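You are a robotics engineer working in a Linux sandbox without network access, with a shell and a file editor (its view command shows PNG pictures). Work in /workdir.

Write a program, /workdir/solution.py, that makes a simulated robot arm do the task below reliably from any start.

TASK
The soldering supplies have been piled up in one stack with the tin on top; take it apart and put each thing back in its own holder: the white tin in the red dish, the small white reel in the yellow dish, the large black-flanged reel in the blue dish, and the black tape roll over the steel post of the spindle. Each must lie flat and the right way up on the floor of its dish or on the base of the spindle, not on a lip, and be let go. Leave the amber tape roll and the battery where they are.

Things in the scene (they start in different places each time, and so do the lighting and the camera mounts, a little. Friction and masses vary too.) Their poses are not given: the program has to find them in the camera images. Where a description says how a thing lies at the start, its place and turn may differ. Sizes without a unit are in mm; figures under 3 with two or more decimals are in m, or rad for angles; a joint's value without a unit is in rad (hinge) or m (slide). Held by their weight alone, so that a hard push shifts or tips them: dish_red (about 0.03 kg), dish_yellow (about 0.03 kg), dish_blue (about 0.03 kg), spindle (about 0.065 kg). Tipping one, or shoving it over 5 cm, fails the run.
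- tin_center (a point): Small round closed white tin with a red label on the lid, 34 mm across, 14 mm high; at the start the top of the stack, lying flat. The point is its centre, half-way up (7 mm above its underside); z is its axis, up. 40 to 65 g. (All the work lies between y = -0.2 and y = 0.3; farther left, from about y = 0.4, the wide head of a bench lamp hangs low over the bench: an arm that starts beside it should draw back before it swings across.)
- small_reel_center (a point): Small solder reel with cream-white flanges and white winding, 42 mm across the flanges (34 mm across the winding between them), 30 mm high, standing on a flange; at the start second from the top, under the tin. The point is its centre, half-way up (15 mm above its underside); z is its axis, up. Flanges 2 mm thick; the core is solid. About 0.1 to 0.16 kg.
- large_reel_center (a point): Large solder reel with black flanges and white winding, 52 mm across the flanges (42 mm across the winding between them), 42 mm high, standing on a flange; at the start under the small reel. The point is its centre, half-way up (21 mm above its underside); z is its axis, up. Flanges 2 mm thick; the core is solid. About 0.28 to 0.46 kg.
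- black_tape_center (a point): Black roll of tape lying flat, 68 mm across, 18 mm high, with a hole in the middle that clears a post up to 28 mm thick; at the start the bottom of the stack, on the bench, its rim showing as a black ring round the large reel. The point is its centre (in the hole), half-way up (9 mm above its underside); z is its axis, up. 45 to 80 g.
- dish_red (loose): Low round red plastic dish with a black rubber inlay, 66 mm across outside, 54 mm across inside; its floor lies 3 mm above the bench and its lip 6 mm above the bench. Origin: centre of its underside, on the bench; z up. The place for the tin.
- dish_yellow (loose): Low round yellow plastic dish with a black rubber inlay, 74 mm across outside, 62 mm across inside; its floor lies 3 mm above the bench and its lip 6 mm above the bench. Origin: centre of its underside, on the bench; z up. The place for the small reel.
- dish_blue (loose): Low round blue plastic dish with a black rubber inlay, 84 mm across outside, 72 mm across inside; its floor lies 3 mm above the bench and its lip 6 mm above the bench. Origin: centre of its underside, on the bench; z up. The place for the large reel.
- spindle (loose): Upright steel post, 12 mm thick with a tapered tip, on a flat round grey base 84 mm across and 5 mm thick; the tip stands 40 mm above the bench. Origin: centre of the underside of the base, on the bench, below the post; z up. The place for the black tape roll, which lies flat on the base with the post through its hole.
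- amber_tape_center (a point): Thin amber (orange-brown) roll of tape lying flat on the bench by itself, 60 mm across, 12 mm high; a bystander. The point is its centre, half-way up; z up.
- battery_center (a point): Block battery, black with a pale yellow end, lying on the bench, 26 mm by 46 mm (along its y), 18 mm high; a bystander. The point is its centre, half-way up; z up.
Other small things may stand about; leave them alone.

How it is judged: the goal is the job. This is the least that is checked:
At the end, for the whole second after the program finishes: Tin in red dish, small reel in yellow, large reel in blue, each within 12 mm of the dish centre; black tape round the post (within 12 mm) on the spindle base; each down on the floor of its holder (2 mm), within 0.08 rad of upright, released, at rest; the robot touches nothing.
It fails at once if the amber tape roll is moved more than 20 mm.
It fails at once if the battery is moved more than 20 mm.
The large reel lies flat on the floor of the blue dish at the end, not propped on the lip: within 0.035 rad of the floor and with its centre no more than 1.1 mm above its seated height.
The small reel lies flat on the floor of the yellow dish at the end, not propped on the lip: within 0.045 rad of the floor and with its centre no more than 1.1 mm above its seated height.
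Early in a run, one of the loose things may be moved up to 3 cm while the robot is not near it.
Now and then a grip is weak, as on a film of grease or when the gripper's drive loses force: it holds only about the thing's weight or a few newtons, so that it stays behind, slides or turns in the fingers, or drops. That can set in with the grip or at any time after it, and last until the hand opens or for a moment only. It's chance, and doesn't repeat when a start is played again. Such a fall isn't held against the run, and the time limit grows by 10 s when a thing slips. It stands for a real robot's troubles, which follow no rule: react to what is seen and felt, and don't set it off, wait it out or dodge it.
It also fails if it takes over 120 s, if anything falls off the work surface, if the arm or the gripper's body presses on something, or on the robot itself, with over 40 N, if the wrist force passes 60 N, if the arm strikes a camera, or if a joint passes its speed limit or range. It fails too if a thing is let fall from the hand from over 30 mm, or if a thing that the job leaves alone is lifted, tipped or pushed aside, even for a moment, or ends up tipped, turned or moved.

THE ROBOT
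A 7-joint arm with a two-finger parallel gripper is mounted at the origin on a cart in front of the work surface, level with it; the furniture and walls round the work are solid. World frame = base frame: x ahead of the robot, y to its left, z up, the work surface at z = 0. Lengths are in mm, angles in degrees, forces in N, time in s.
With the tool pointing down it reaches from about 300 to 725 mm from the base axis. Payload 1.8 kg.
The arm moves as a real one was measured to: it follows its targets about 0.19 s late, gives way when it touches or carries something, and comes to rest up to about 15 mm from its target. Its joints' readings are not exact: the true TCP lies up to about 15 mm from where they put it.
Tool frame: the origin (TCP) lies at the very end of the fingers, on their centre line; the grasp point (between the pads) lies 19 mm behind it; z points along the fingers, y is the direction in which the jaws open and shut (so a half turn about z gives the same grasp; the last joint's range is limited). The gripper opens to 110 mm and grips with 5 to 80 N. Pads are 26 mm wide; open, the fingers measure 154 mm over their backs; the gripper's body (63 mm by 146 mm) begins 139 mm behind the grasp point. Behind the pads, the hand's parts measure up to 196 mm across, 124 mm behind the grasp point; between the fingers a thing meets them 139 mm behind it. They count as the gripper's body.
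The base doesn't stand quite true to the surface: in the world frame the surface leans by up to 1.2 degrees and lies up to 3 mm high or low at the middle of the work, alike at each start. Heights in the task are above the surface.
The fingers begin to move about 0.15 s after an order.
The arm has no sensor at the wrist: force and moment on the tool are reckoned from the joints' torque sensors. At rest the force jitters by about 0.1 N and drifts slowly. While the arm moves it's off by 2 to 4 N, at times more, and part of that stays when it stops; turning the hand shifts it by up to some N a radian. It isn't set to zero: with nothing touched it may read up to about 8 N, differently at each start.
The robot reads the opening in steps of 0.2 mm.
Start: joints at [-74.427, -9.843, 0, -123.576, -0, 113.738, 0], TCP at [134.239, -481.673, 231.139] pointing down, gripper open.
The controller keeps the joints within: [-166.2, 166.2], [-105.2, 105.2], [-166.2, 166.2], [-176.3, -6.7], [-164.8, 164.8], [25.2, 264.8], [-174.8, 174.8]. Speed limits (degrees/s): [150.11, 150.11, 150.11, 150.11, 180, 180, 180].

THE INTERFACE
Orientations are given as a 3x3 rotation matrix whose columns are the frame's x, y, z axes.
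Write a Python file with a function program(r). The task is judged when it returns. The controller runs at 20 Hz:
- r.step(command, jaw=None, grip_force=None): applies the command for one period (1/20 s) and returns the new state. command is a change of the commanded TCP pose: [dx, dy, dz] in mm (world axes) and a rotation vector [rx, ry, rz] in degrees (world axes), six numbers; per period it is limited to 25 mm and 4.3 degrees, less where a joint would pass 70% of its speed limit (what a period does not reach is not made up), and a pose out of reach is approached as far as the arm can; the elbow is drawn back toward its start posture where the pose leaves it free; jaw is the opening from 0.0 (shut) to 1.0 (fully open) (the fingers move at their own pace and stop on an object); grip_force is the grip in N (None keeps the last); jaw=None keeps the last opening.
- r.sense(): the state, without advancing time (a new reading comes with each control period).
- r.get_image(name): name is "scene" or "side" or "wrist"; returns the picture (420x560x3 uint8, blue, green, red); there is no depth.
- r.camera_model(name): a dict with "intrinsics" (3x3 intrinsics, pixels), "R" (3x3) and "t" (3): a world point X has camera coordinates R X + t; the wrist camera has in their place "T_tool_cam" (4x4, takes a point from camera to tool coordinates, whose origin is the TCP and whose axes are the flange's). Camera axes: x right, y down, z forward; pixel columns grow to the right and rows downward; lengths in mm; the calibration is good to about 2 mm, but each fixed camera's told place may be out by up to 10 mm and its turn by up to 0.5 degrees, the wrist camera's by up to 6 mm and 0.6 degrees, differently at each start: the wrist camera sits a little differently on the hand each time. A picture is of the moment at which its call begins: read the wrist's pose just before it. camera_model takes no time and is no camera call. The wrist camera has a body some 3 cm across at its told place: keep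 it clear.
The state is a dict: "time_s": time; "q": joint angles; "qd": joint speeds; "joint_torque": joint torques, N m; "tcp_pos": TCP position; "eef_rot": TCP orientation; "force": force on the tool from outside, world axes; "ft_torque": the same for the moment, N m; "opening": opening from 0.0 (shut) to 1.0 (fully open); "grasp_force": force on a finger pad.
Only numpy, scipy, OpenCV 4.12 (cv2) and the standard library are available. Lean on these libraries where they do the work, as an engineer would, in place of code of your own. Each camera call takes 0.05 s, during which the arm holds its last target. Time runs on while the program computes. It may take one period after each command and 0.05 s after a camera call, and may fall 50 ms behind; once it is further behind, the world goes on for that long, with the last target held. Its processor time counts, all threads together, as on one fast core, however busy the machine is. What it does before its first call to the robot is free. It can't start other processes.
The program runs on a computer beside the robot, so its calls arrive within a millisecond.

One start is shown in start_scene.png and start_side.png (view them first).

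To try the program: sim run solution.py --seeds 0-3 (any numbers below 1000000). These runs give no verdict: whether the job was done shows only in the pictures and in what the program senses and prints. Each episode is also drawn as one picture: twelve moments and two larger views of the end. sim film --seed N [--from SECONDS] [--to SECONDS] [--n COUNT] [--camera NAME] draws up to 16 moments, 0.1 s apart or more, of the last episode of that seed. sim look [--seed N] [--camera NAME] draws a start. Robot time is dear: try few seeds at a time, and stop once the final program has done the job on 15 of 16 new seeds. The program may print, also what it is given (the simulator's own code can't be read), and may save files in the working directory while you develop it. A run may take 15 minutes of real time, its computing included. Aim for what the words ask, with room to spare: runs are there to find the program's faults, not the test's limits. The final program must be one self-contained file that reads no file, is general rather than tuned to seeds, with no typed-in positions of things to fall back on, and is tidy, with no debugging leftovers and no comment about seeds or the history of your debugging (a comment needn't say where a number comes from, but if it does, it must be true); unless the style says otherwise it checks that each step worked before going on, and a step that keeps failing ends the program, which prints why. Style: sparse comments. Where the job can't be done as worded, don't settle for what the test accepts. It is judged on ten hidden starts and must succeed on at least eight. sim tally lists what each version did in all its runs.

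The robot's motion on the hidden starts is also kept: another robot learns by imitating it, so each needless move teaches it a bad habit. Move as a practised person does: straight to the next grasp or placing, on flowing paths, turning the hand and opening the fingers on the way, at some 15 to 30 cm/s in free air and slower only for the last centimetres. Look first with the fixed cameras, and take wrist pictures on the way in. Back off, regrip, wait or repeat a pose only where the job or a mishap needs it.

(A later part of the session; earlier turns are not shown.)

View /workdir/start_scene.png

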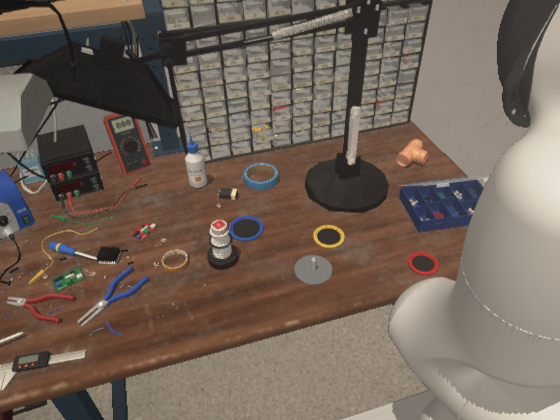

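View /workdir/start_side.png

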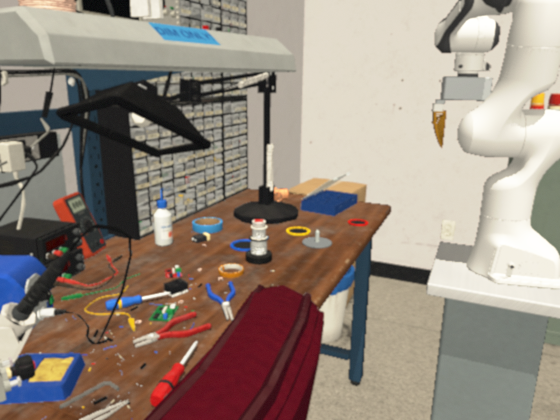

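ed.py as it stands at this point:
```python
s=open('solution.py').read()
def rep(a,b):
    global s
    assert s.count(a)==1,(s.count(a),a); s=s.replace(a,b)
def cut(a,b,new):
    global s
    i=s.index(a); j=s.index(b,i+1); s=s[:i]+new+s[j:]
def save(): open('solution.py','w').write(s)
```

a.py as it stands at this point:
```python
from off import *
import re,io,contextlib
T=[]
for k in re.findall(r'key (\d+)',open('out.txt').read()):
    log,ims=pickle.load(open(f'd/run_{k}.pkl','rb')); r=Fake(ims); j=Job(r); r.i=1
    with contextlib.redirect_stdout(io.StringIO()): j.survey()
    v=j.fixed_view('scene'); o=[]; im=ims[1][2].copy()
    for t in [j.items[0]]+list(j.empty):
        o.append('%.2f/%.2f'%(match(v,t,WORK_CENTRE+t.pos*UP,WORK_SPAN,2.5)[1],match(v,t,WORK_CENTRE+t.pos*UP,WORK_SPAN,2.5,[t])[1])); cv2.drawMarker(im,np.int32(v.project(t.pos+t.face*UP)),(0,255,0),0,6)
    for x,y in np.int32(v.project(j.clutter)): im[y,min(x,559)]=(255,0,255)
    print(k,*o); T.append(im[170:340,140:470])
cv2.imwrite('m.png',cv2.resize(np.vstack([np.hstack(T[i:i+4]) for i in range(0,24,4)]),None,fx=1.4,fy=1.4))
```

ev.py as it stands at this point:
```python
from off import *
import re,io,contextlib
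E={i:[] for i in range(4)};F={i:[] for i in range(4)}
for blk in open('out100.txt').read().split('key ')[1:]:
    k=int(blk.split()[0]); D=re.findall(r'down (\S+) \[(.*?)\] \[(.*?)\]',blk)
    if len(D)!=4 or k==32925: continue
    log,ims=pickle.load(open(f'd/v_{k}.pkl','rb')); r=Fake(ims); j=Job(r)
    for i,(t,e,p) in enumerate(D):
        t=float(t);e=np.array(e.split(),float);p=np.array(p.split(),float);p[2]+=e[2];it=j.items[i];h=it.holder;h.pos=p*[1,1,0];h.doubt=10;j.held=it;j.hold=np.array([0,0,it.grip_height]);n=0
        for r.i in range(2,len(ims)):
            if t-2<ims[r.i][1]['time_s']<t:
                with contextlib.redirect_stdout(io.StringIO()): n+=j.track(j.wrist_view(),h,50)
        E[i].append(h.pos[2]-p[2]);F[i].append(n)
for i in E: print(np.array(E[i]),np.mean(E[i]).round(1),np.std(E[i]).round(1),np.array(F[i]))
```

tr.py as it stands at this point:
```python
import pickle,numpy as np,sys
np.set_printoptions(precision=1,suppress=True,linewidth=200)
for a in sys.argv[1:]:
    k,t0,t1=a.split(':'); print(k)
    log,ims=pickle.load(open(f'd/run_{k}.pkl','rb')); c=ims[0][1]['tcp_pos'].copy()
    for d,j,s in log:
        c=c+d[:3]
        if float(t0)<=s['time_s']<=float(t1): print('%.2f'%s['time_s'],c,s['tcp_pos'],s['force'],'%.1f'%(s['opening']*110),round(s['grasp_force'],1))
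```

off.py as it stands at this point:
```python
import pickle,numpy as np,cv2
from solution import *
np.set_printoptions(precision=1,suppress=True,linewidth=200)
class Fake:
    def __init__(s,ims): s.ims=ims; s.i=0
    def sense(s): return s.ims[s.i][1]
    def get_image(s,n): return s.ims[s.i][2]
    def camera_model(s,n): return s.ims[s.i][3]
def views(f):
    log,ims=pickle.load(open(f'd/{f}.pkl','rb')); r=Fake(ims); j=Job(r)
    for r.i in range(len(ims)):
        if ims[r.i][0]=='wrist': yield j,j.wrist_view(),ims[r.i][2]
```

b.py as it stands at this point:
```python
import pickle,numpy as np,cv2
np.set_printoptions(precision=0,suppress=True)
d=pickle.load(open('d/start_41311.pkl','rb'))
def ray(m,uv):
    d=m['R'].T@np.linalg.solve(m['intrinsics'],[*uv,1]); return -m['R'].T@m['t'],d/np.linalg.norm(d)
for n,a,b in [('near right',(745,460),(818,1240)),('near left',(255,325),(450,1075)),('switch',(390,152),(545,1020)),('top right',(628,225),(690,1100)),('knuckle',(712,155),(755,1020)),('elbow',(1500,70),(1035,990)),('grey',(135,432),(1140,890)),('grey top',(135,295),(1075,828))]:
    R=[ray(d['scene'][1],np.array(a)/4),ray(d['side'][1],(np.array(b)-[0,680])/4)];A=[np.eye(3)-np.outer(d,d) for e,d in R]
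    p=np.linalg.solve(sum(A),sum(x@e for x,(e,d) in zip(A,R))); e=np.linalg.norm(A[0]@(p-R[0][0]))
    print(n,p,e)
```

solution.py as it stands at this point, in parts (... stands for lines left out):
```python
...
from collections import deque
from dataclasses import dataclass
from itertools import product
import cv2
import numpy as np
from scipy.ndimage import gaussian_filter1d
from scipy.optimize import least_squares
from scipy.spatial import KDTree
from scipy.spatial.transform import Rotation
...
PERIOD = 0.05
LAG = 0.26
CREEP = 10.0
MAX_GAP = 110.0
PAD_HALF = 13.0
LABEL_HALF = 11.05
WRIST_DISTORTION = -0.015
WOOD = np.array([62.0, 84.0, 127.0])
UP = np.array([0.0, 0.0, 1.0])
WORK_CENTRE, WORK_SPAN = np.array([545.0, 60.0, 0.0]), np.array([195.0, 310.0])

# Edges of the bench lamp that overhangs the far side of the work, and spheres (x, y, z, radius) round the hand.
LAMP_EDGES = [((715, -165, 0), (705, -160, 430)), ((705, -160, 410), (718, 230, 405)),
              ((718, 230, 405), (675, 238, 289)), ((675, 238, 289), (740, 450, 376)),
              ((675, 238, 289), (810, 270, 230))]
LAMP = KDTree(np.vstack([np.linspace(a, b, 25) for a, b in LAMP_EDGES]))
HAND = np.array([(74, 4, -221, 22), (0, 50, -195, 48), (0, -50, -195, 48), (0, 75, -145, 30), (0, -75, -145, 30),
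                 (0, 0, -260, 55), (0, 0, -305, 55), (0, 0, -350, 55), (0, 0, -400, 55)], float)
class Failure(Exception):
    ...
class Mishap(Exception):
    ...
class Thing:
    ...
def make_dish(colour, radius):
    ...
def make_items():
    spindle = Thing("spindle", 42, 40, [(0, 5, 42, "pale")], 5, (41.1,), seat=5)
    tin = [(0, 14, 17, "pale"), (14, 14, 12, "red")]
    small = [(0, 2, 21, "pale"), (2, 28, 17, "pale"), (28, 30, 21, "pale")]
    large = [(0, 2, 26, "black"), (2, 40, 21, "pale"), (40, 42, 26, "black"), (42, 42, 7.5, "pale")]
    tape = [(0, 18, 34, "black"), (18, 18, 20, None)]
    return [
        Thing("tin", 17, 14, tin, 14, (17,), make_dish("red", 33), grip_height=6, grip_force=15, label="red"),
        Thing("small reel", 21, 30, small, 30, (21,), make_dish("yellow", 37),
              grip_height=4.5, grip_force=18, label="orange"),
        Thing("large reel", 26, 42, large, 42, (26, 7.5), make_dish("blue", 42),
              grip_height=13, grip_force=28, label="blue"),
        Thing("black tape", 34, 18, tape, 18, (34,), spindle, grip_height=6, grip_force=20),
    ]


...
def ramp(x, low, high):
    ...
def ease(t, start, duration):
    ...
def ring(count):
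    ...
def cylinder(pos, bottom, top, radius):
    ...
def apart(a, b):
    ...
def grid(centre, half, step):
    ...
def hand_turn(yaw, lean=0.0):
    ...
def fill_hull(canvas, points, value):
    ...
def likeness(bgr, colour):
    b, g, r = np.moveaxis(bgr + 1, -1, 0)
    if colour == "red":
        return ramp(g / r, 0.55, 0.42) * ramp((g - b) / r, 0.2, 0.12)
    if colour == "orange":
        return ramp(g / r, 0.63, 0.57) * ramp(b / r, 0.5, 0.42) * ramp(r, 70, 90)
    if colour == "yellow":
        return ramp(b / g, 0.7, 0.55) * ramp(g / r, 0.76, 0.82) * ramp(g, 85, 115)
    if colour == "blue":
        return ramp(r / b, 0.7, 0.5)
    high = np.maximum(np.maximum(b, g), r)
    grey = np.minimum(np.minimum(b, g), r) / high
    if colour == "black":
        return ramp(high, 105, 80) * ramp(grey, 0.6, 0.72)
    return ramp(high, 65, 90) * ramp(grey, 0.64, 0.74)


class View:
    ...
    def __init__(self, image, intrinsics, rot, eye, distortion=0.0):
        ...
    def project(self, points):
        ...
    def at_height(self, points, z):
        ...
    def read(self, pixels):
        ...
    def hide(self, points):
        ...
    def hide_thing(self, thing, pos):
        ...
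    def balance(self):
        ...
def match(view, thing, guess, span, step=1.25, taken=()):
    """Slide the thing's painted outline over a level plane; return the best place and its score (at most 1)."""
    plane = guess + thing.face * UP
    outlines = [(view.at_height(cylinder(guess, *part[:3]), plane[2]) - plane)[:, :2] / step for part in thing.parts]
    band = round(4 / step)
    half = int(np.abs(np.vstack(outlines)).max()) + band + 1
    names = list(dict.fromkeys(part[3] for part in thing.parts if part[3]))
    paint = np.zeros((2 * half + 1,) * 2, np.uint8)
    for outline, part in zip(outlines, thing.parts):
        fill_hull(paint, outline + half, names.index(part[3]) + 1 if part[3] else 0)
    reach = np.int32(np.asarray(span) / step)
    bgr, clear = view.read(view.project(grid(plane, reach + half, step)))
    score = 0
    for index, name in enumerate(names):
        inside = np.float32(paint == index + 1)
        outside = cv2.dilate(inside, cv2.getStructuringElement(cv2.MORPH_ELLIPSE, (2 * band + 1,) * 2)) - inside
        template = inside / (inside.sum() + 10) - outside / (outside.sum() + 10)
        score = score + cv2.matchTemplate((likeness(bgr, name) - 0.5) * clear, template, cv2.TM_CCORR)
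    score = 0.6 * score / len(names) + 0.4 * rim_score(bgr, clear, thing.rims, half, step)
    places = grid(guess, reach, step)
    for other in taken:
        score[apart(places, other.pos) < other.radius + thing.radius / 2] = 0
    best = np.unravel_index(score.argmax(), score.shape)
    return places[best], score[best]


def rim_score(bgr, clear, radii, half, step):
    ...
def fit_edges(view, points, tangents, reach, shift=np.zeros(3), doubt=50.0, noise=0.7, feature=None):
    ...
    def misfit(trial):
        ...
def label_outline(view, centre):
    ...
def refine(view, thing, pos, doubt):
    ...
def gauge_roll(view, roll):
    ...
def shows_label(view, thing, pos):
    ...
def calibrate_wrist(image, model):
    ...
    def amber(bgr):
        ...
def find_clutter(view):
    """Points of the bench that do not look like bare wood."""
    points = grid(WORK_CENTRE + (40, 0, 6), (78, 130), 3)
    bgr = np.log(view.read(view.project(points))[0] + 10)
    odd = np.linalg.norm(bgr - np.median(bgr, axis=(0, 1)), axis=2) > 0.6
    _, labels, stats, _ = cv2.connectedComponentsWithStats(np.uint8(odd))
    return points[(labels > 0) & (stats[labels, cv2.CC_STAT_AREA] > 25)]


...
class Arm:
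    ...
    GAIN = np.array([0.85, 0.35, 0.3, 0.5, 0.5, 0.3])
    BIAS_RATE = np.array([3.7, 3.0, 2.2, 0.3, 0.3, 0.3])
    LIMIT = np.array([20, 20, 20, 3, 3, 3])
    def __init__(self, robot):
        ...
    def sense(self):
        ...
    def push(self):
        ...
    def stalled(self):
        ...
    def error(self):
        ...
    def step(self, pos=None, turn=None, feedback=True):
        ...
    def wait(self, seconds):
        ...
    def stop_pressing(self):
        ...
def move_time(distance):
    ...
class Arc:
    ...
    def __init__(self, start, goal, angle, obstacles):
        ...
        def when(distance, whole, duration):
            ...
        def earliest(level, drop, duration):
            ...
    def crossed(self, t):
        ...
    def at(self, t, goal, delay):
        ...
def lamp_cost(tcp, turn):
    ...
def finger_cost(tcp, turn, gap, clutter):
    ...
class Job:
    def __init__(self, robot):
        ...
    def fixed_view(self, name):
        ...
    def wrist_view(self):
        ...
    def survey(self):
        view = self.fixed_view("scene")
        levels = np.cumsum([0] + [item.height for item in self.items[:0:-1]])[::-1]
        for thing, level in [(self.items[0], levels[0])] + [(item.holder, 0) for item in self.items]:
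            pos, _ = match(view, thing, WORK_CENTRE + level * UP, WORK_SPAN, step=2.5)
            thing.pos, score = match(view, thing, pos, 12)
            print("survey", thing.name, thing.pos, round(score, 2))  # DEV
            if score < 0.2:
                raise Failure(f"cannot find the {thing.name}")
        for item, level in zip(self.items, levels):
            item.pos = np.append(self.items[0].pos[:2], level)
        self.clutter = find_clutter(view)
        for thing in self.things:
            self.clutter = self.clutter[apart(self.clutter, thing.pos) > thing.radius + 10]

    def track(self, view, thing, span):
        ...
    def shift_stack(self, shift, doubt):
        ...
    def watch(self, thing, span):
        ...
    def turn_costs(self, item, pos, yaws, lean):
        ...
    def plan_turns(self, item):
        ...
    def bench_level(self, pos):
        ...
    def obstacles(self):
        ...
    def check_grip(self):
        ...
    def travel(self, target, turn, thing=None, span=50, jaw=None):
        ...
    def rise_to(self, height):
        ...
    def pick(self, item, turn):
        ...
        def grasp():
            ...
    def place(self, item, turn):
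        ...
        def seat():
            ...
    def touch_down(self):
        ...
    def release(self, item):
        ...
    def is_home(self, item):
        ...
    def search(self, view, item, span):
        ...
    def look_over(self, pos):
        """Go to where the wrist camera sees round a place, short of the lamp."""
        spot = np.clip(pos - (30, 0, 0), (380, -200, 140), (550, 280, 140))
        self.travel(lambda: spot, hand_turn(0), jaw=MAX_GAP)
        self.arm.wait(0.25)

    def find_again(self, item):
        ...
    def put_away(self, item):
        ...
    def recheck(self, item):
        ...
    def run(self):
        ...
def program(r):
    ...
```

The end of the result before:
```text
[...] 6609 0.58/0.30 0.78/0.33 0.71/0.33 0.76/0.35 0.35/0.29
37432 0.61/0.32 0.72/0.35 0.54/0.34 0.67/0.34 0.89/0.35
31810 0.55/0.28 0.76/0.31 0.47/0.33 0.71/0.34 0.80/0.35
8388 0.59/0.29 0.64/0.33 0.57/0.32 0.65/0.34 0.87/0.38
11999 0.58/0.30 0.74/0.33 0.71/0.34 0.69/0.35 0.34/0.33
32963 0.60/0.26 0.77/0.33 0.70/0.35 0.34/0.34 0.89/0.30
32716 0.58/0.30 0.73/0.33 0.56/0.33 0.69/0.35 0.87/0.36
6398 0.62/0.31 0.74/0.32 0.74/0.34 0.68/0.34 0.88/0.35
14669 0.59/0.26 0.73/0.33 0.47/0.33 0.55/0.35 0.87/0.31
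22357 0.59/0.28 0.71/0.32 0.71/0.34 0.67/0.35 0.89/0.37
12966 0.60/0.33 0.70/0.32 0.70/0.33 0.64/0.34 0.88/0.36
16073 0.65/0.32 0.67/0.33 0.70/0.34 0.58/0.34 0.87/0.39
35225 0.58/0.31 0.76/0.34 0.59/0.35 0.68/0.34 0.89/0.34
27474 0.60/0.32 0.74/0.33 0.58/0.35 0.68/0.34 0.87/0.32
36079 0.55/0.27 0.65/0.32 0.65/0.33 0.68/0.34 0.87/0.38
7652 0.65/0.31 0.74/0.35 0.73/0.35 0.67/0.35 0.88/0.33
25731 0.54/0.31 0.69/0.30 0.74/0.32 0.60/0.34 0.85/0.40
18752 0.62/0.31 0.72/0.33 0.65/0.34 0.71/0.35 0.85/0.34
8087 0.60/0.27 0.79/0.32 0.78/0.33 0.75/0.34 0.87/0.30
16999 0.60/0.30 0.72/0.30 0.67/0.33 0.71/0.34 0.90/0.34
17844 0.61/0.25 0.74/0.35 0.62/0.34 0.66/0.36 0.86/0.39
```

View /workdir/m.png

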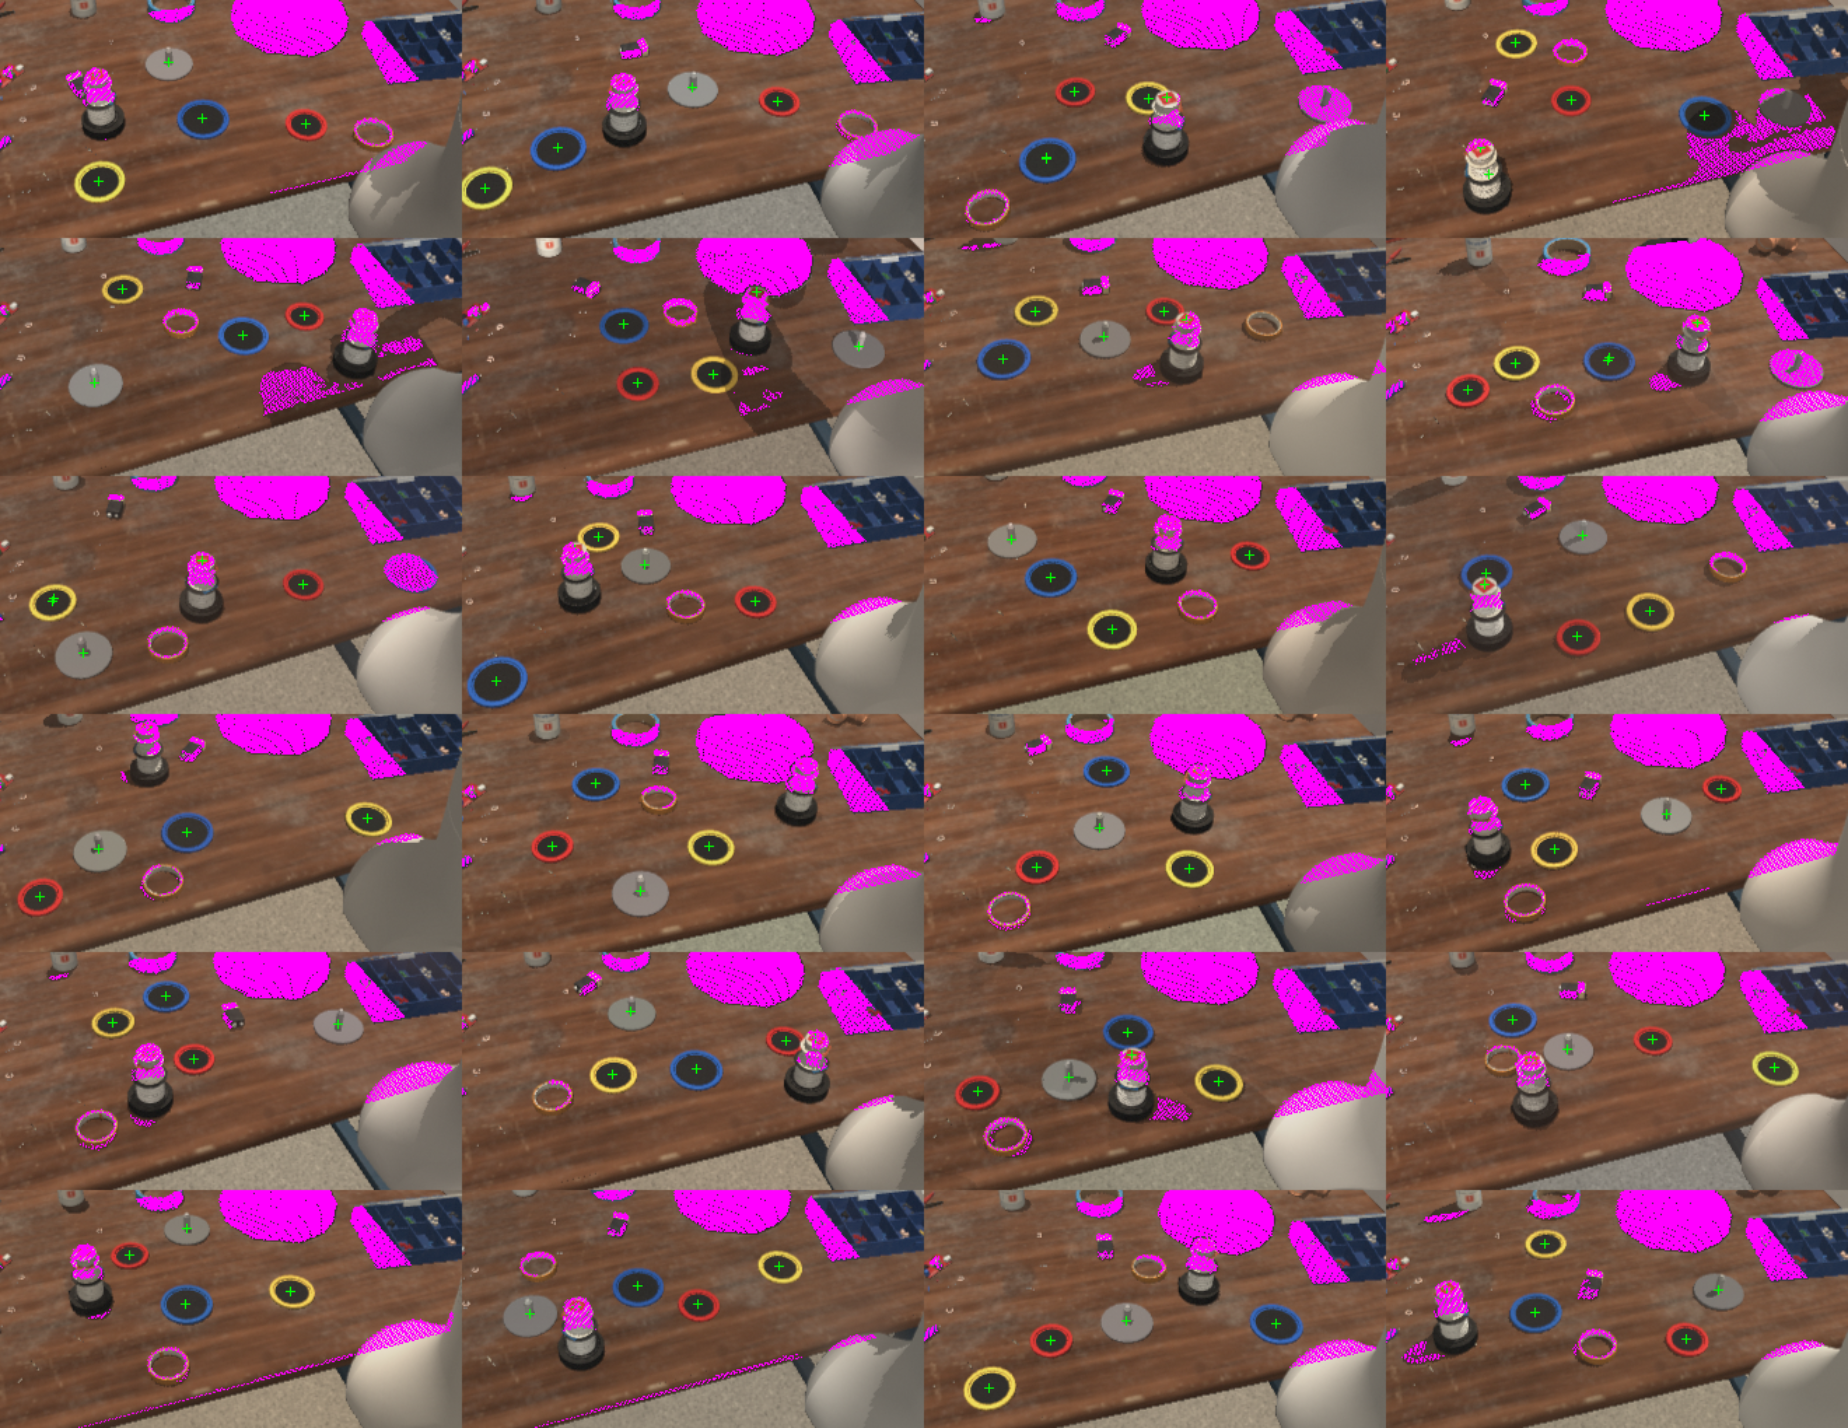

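```bash
cd /workdir; python3 - <<'E'
from ed import *
rep("np.array([545.0, 60.0, 0.0]), np.array([195.0, 310.0])","np.array([550.0, 50.0, 0.0]), np.array([200.0, 380.0])")
rep("(78, 130), 3)","(78, 150), 3)")
rep('[(0, 5, 42, "pale")]','[(0, 5, 42, "grey")]')
rep('''    return ramp(high, 65, 90) * ramp(grey, 0.64, 0.74)''','''    return ramp(high, *{"grey": (35, 55), "pale": (65, 90)}[colour]) * ramp(grey, 0.64, 0.74)''')
rep("    score = 0.6 * score / len(names) + 0.4 * rim_score(bgr, clear, thing.rims, half, step)","    score /= len(names)\n    score = np.minimum(4 * score, 0.6 * score + 0.4 * rim_score(bgr, clear, thing.rims, half, step))")
rep('''            pos, _ = match(view, thing, WORK_CENTRE + level * UP, WORK_SPAN, step=2.5)''','''            found = [other for other in self.things if other.pos is not None]
            pos, _ = match(view, thing, WORK_CENTRE + level * UP, WORK_SPAN, step=2.5, taken=found)''')
rep("ramp(g / r, 0.76, 0.82)","ramp(g / r, 0.72, 0.79)")
rep("(380, -200, 140)","(380, -240, 140)")
save()
E
python3 a.py; python3 ev.py; python3 - <<'E'
import pickle,numpy as np,glob
np.set_printoptions(precision=1,suppress=True,linewidth=200)
for f in glob.glob('d/v_*.pkl'):
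    log,_=pickle.load(open(f,'rb')); F=np.array([s['force'] for _,_,s in log]); d=F-np.median(F,0)
    i=np.linalg.norm(d[:,:2],axis=1).argmax(); k=abs(d[:,2]).argmax(); print(f,*[(round(log[n][2]['time_s'],1),log[n][2]['tcp_pos'],d[n]) for n in (i,k)])
E
python3 tr.py 40631:22.9:24.6|awk 'NR%2'; python3 - <<'E'
import pickle,cv2,numpy as np
log,ims=pickle.load(open('d/v_40631.pkl','rb')); I=[i[2] for i in ims if 22<i[1]['time_s']<24.7][-3:]; cv2.imwrite('m2.png',np.hstack(I))
E
```

View /workdir/m2.png

```text
18671 0.59/0.26 0.77/0.13 0.79/0.12 0.76/0.17 0.87/0.52
21712 0.59/0.26 0.74/0.14 0.75/0.17 0.69/0.17 0.90/0.62
24250 0.57/0.25 0.72/0.15 0.47/0.14 0.63/0.18 0.75/0.66
6609 0.58/0.26 0.78/0.21 0.76/0.14 0.76/0.17 0.80/0.45
37432 0.61/0.28 0.72/0.18 0.67/0.13 0.67/0.20 0.89/0.62
31810 0.55/0.26 0.76/0.14 0.66/0.14 0.71/0.18 0.80/0.65
8388 0.59/0.23 0.64/0.15 0.67/0.11 0.65/0.18 0.87/0.68
11999 0.58/0.23 0.74/0.13 0.75/0.12 0.69/0.18 0.85/0.62
32963 0.60/0.24 0.77/0.15 0.76/0.12 0.76/0.18 0.89/0.60
32716 0.58/0.25 0.72/0.15 0.64/0.22 0.69/0.17 0.87/0.65
6398 0.62/0.27 0.74/0.17 0.76/0.14 0.68/0.18 0.87/0.57
14669 0.59/0.26 0.73/0.16 0.65/0.12 0.55/0.16 0.87/0.49
22357 0.59/0.23 0.71/0.15 0.76/0.12 0.67/0.18 0.89/0.66
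12966 0.60/0.26 0.70/0.20 0.74/0.12 0.64/0.17 0.88/0.58
16073 0.65/0.27 0.67/0.17 0.72/0.13 0.58/0.19 0.87/0.59
35225 0.58/0.24 0.76/0.16 0.69/0.15 0.68/0.18 0.89/0.58
27474 0.60/0.25 0.74/0.15 0.70/0.11 0.68/0.17 0.87/0.56
36079 0.55/0.25 0.65/0.27 0.70/0.13 0.68/0.18 0.86/0.66
7652 0.65/0.24 0.74/0.15 0.79/0.14 0.67/0.20 0.89/0.53
25731 0.54/0.26 0.69/0.17 0.76/0.13 0.60/0.18 0.85/0.68
18752 0.62/0.24 0.72/0.18 0.75/0.12 0.71/0.18 0.86/0.64
8087 0.60/0.28 0.79/0.14 0.82/0.15 0.75/0.17 0.87/0.55
16999 0.60/0.24 0.72/0.12 0.72/0.15 0.71/0.20 0.90/0.58
17844 0.60/0.24 0.74/0.16 0.72/0.10 0.66/0.19 0.87/0.66
[ 2.5 -0.2  1.2  5.6 -1.1  2.1 -0.9 -2.8 -2.  -3.8] 0.1 2.7 [3 5 6 3 4 5 4 4 4 5]
[-0.7  1.1 -2.2 -5.   1.2  2.1  0.1 -3.6 -1.7 -2. ] -1.1 2.2 [4 4 5 4 3 5 5 6 6 5]
[-3.4  1.3  3.7 -0.5  5.9  0.3 -0.9 -4.   2.3  0.2] 0.5 2.9 [6 4 4 3 3 5 2 5 5 4]
[-4.2  3.2  4.5 -2.2 -0.3  1.4 -0.9 -1.9 -1.6  2.1] -0.0 2.6 [6 4 4 2 3 4 4 5 4 4]
d/v_23349.pkl (0.6, array([ 139.7, -477.4,  228.7]), array([-2.7, -5.7, -0. ])) (21.7, array([ 533. , -189.2,   23.1]), array([-1. , -1.1,  6.7]))
d/v_14759.pkl (13.3, array([507.7, -63.3,  20.5]), array([-1.2,  3.8,  6.9])) (13.3, array([507.7, -63.3,  20.5]), array([-1.2,  3.8,  6.9]))
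d/v_25814.pkl (0.2, array([ 134.4, -481.8,  231.6]), array([ 2.9,  3.3, -0. ])) (29.8, array([620.6,  -2.9,  17.4]), array([-3.6,  1.2,  8.7]))
d/v_20486.pkl (26.2, array([ 469.2, -108.4,   83.5]), array([-4.4,  0.5, -0.7])) (13.8, array([447.4,  62.7,  16.8]), array([-2.6,  0.5,  8.8]))
d/v_32925.pkl (19.6, array([504.2, 157. ,  73.5]), array([-0.7,  4.2, -2.2])) (15.9, array([557.9,  49.2,  13.9]), array([ 0.8, -1.7,  6.6]))
d/v_32469.pkl (0.9, array([ 157.5, -448.3,  222.7]), array([-1.5, -6.5,  0.2])) (23.1, array([440.7, 188.8,  17.3]), array([-2.4,  1.3,  6.9]))
d/v_19108.pkl (0.7, array([ 144.5, -472.8,  226.9]), array([-3.4, -4.1, -0.8])) (27.8, array([626. , 167.5,  21.2]), array([-0.9,  1.6,  8.4]))
d/v_40631.pkl (23.9, array([ 518.7, -195.5,   16.2]), array([-9.6,  2.4,  6.8])) (17.0, array([ 526.1, -194.9,   50.1]), array([-1.5, -0.5, -7.3]))
d/v_35498.pkl (10.4, array([571. ,  92.6, 102. ]), array([3.8, 2.5, 0.5])) (25.0, array([457.1, 131.7,  19.2]), array([ 0. , -0.5,  8.3]))
d/v_33938.pkl (22.1, array([553.5,  19.7,  75.5]), array([2.9, 2.6, 0.8])) (13.0, array([584.8, 239.7,   9.8]), array([-3.3, -1.6, 10. ]))
d/v_16125.pkl (0.2, array([ 134.4, -481.8,  231.6]), array([3.7, 2.5, 0.1])) (28.1, array([ 518.5, -173.8,   22.5]), array([-2.5,  2.6,  8.2]))
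d/v_27412.pkl (0.2, array([ 134.4, -481.8,  231.6]), array([ 2.5,  2.8, -0.8])) (17.2, array([562.4, 265.6,  43.3]), array([ 0.1,  0.2, -6.3]))
40631
22.98 [ 532.6 -196.4   16.3] [ 516.8 -196.1   18.6] [-0.2 -1.7  2.7] 87.9 1.5
23.08 [ 534.5 -196.6   15.2] [ 517.  -196.1   18.4] [-0.8 -1.2  3.1] 87.9 1.8
23.18 [ 536.2 -196.6   13.9] [ 517.2 -196.    18.4] [-1.5 -1.   3.6] 87.9 2.3
23.28 [ 537.8 -196.7   13.1] [ 517.4 -196.    18.3] [-2.6 -0.6  4.4] 87.9 2.9
23.38 [ 539.6 -196.8   12.4] [ 517.4 -195.9   17.8] [-3.7 -0.1  5. ] 87.9 3.3
23.48 [ 541.3 -197.    11.9] [ 517.5 -195.8   17.1] [-4.7  0.3  5.7] 87.9 3.9
23.58 [ 543.1 -197.1   11.6] [ 517.6 -195.7   16.5] [-5.8  0.5  6.2] 87.9 4.4
23.68 [ 544.6 -197.3   11.4] [ 518.  -195.7   16.2] [-7.2  0.9  6.9] 87.9 5.0
23.78 [ 545.3 -197.3   11.3] [ 518.4 -195.6   16.2] [-8.3  1.1  6.8] 87.9 5.4
23.88 [ 545.3 -197.3   11.3] [ 518.7 -195.5   16.2] [-8.7  1.2  7.2] 87.9 5.6
23.98 [ 545.3 -197.3   11.3] [ 520.  -196.9   15.5] [-1.3 -1.   5. ] 64.4 20.7
24.08 [ 540.8 -195.9   12.5] [ 527.3 -195.7   15.5] [ 1.2 -0.9  1.7] 64.4 20.0
24.18 [ 532.6 -195.6   20.3] [ 533.3 -193.8   15.5] [ 0.9 -1.6  2.5] 64.4 20.0
24.28 [ 527.1 -195.7   33.9] [ 534.  -193.1   15.6] [ 0.9 -0.9  1.3] 64.4 20.0
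24.38 [ 525.3 -189.    50.9] [ 534.4 -194.4   17.3] [ 0.8 -0.9 -1.1] 64.4 20.0
24.48 [ 525.  -174.    67.3] [ 534.1 -195.1   24.2] [ 1.4 -1.6 -1.5] 64.4 20.0
```

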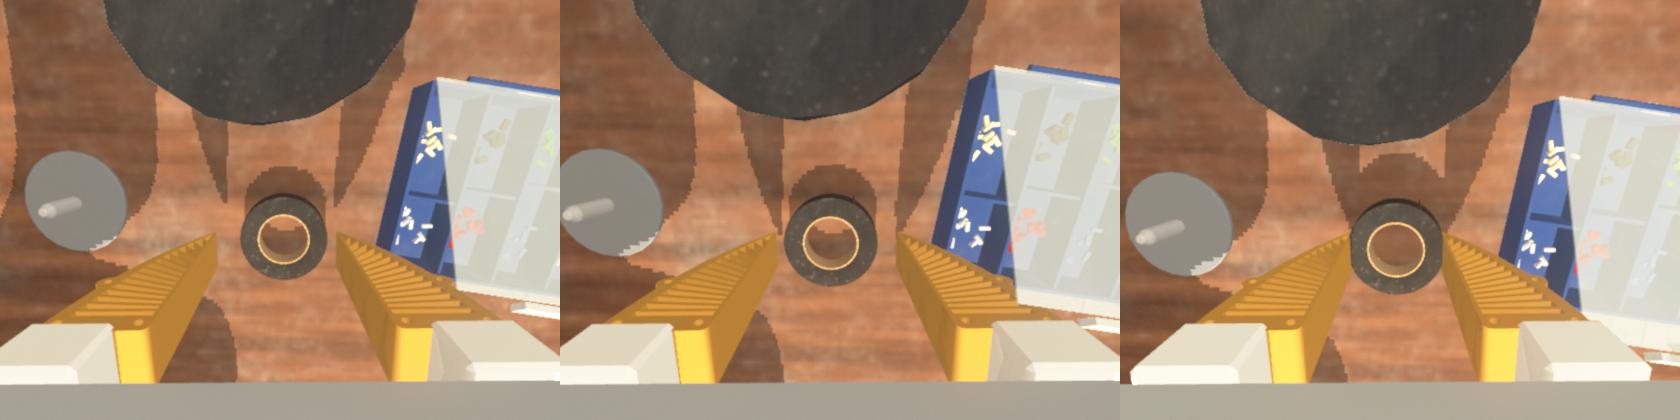

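```bash
cd /workdir; sed -i 's/2.5,\[t\])/2.5,j.things)/' a.py; python3 a.py | awk '{printf $6" "}'; echo; cat > b.py <<'E'
from off import *
V=[(v,raw,j.arm.pos) for f in ('v_40631','v_16125','v_23349') for j,v,raw in views(f) if j.arm.pos[1]<-90 and j.arm.pos[0]>300]
V=V[::max(1,len(V)//9)][:9]
pickle.dump([(v.intrinsics,v.rot,v.eye) for v,_,_ in V],open('d/lid.pkl','wb'))
for v in V: print(v[2])
cv2.imwrite('m.png',np.vstack([np.hstack([v[1] for v in V[i:i+3]]) for i in (0,3,6)]))
E
python3 b.py
```

View /workdir/m.png

```text
0.87/0.36 0.90/0.24 0.75/0.27 0.80/0.26 0.89/0.26 0.80/0.27 0.87/0.29 0.85/0.27 0.89/0.25 0.87/0.27 0.87/0.26 0.87/0.26 0.89/0.26 0.88/0.28 0.87/0.25 0.89/0.27 0.87/0.27 0.86/0.28 0.89/0.27 0.85/0.30 0.86/0.28 0.87/0.25 0.90/0.29 0.87/0.26 
[ 383.9 -289.6  168. ]
[ 522.7 -199.5  118.5]
[ 523.5 -197.7   92.2]
[ 522.6 -195.    63.8]
[ 520.1 -190.8   41.9]
[504.8 -91.8  81. ]
[ 518.9 -173.9   22.2]
[419.5 -96.3 138.4]
[427.5 -94.8  87.1]
```

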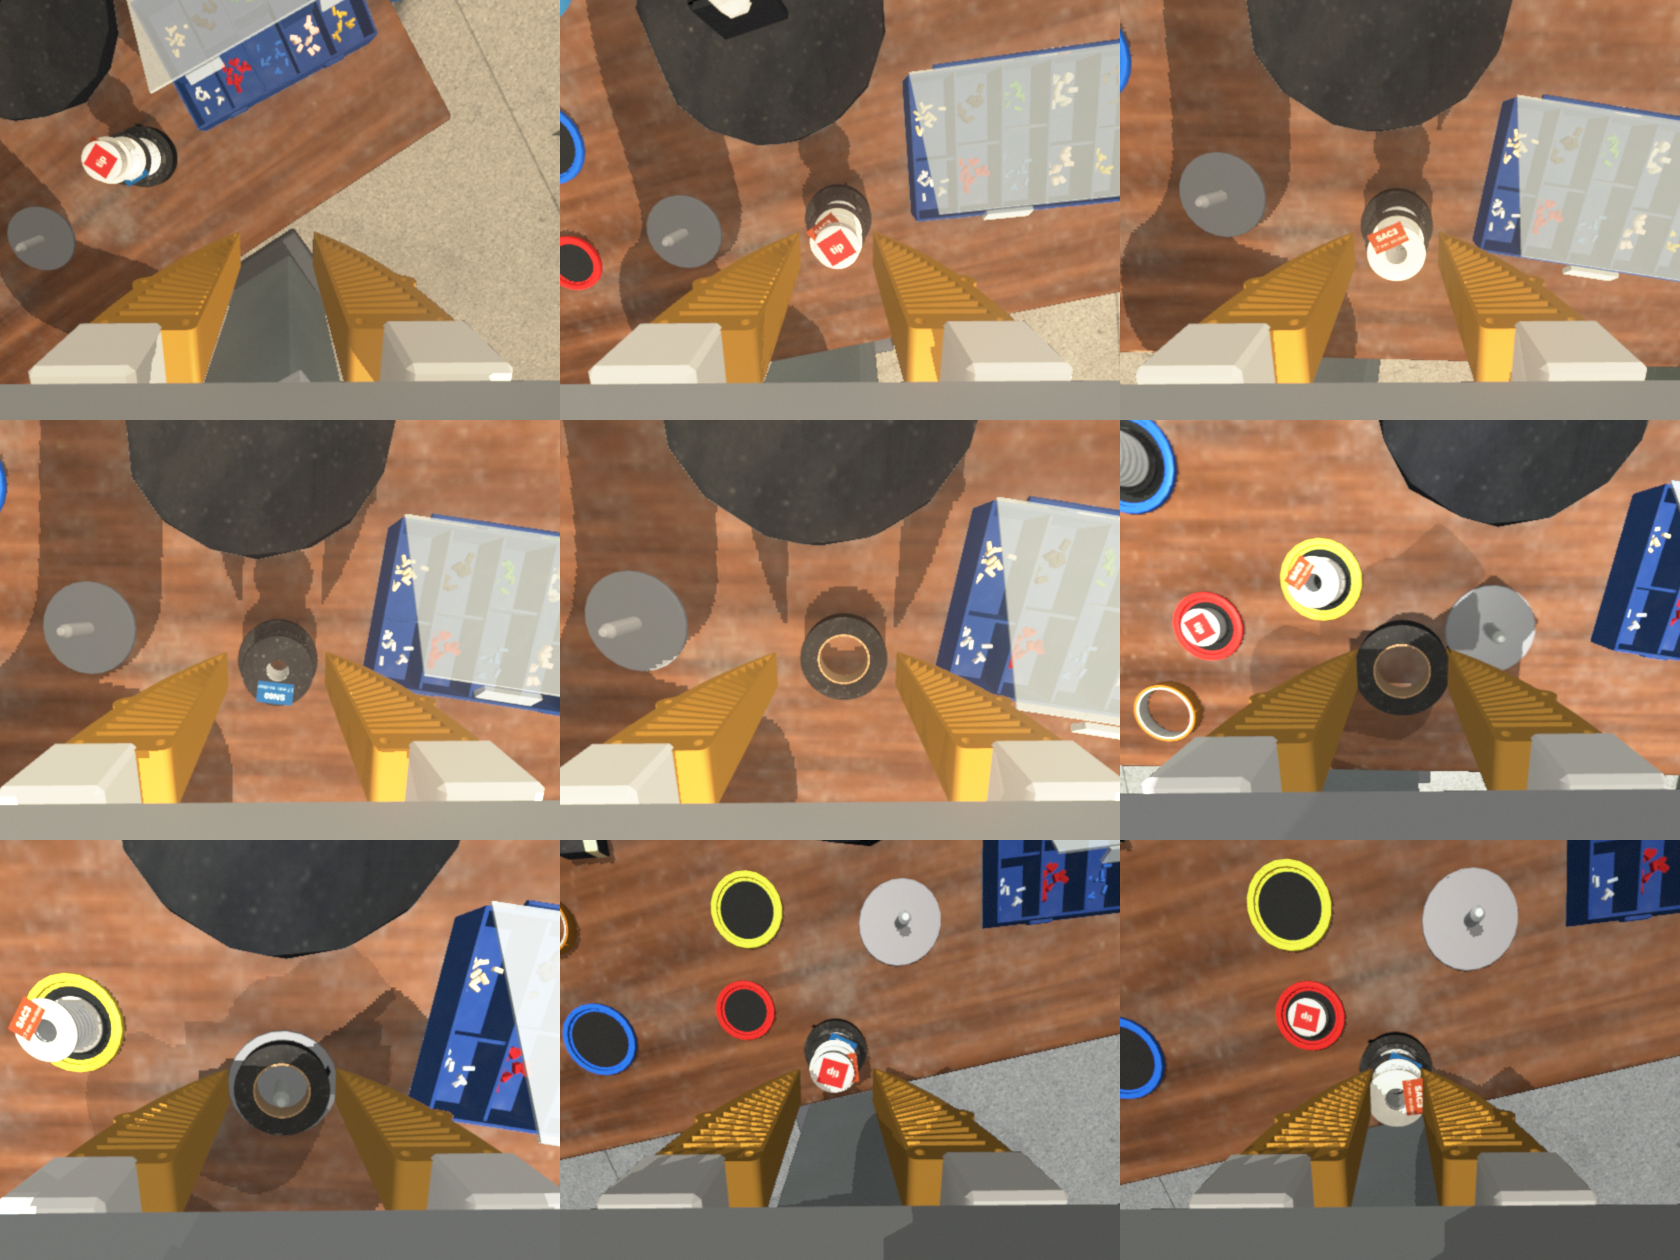

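```bash
cd /workdir; python3 - <<'E'
import pickle,numpy as np
C=pickle.load(open('d/lid.pkl','rb'))
for n,obs in dict(corner=[(152,93),(367,210),(402,256),(421,268),(457,289)],hinge=[None,(351,72),(398,96),(405,95),(439,78)],latch=[(205,71),(448,214),(470,273),(508,279),None]).items():
    R=[(e,r@np.linalg.solve(K,[*o,1])) for (K,r,e),o in zip(C,obs) if o];A=[np.eye(3)-np.outer(d,d)/(d@d) for e,d in R]
    print(n,np.linalg.solve(sum(A),sum(x@e for x,(e,d) in zip(A,R))).round())
E
python3 tr.py 40631:22.3:23.0; sed -n '/^def lamp_cost/,/^class Job/p;/def turn_costs/,/def bench_level/p' solution.py
```

```text
corner [ 531. -274.  128.]
hinge [ 637. -296.   45.]
latch [ 520. -320.  129.]
40631
22.33 [ 516.6 -196.9   31.9] [ 526.4 -188.8   47.4] [ 2.3 -0.1  2.4] 87.9 0.3
22.38 [ 517.9 -198.2   29.3] [ 523.2 -189.4   44.9] [2.  0.3 1.5] 87.9 0.2
22.43 [ 520.3 -199.3   26.5] [ 520.1 -190.8   41.9] [ 1.9 -0.8  1. ] 87.9 0.0
22.53 [ 524.7 -199.3   22. ] [ 516.7 -195.3   35.7] [ 2.2 -0.8  1. ] 87.9 0.0
22.58 [ 526.2 -198.7   20.6] [ 516.2 -197.5   32.8] [ 1.9 -0.8  1.6] 87.9 0.0
22.63 [ 527.3 -197.8   19.8] [ 516.4 -199.2   30.1] [ 1.3 -1.   1.2] 87.9 0.0
22.68 [ 527.8 -196.7   19. ] [ 517.  -200.1   27.3] [ 1.2 -1.   1.1] 87.9 0.0
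22.73 [ 528.1 -195.7   18.4] [ 517.5 -200.1   24.7] [ 0.5 -0.9  1.3] 87.9 0.5
22.83 [ 528.6 -195.5   17.6] [ 517.1 -198.1   20.8] [ 0.2 -1.6  1.6] 87.9 1.0
22.88 [ 530.  -195.7   17.2] [ 516.8 -197.1   19.6] [ 0.5 -1.6  2.1] 87.9 1.1
22.93 [ 531.4 -196.1   16.8] [ 516.8 -196.4   18.9] [ 0.2 -1.6  2.2] 87.9 1.3
22.98 [ 532.6 -196.4   16.3] [ 516.8 -196.1   18.6] [-0.2 -1.7  2.7] 87.9 1.5
def lamp_cost(tcp, turn):
    spheres = tcp + turn.apply(HAND[:, :3])
    room = (LAMP.query([spheres, spheres + 50 * UP])[0] - HAND[:, 3]).min()
    return 12 * max(0, 30 - room)


def finger_cost(tcp, turn, gap, clutter):
    local = np.abs((clutter - tcp)[:, :2] @ turn.as_matrix()[:2, :2])
    outside = np.maximum(np.abs(local - (0, gap / 2 + 4)) - (PAD_HALF, 8), 0)
    return 10 * (15 - np.linalg.norm(outside, axis=1).min(initial=15))


# ---------------------------------------------------------------- the job

class Job:
    def turn_costs(self, item, pos, yaws, lean):
        tcp = pos + item.grip_height * UP
        others = [thing.pos + (thing.radius if thing.holder or thing.height < 10 else 6) * ring(32)
                  for thing in self.things if thing is not item and apart(thing.pos, pos) > 12
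                  and thing.pos[2] + thing.height > tcp[2] - 6]
        clutter = np.vstack(others + [self.clutter[(apart(self.clutter, pos) < 100) & (tcp[2] < 35)]])
        bearing = np.degrees(np.arctan2(pos[1], pos[0]))
        turns = [hand_turn(yaw, lean) for yaw in yaws]
        costs = [lamp_cost(tcp, turn) + finger_cost(tcp, turn, 2 * item.radius + 18, clutter) for turn in turns]
        return costs + (yaws - bearing) ** 2 / 200

    def plan_turns(self, item):
        """The hand's turn for picking and for placing: clear of the lamp and of neighbours, with little turning."""
        yaw_now = self.arm.ref_turn.as_euler("ZYX", degrees=True)[0]
        yaws = np.arange(-90, 91, 15)
        options = []
        for lean in (0, 4, 8):
            pick, place = (self.turn_costs(item, pos, yaws, lean) for pos in (item.pos, item.holder.pos))
            cost = (pick + 0.1 * abs(yaws - yaw_now))[:, None] + place + 0.4 * abs(yaws[:, None] - yaws) + 8 * lean
            i, j = np.unravel_index(cost.argmin(), cost.shape)
            options.append((cost[i, j], yaws[i], yaws[j], lean))
        _, pick_yaw, place_yaw, lean = min(options)
        print("plan", item.name, np.array(min(options)))  # DEV
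        return hand_turn(pick_yaw, lean), hand_turn(place_yaw, lean)

    def bench_level(self, pos):
```

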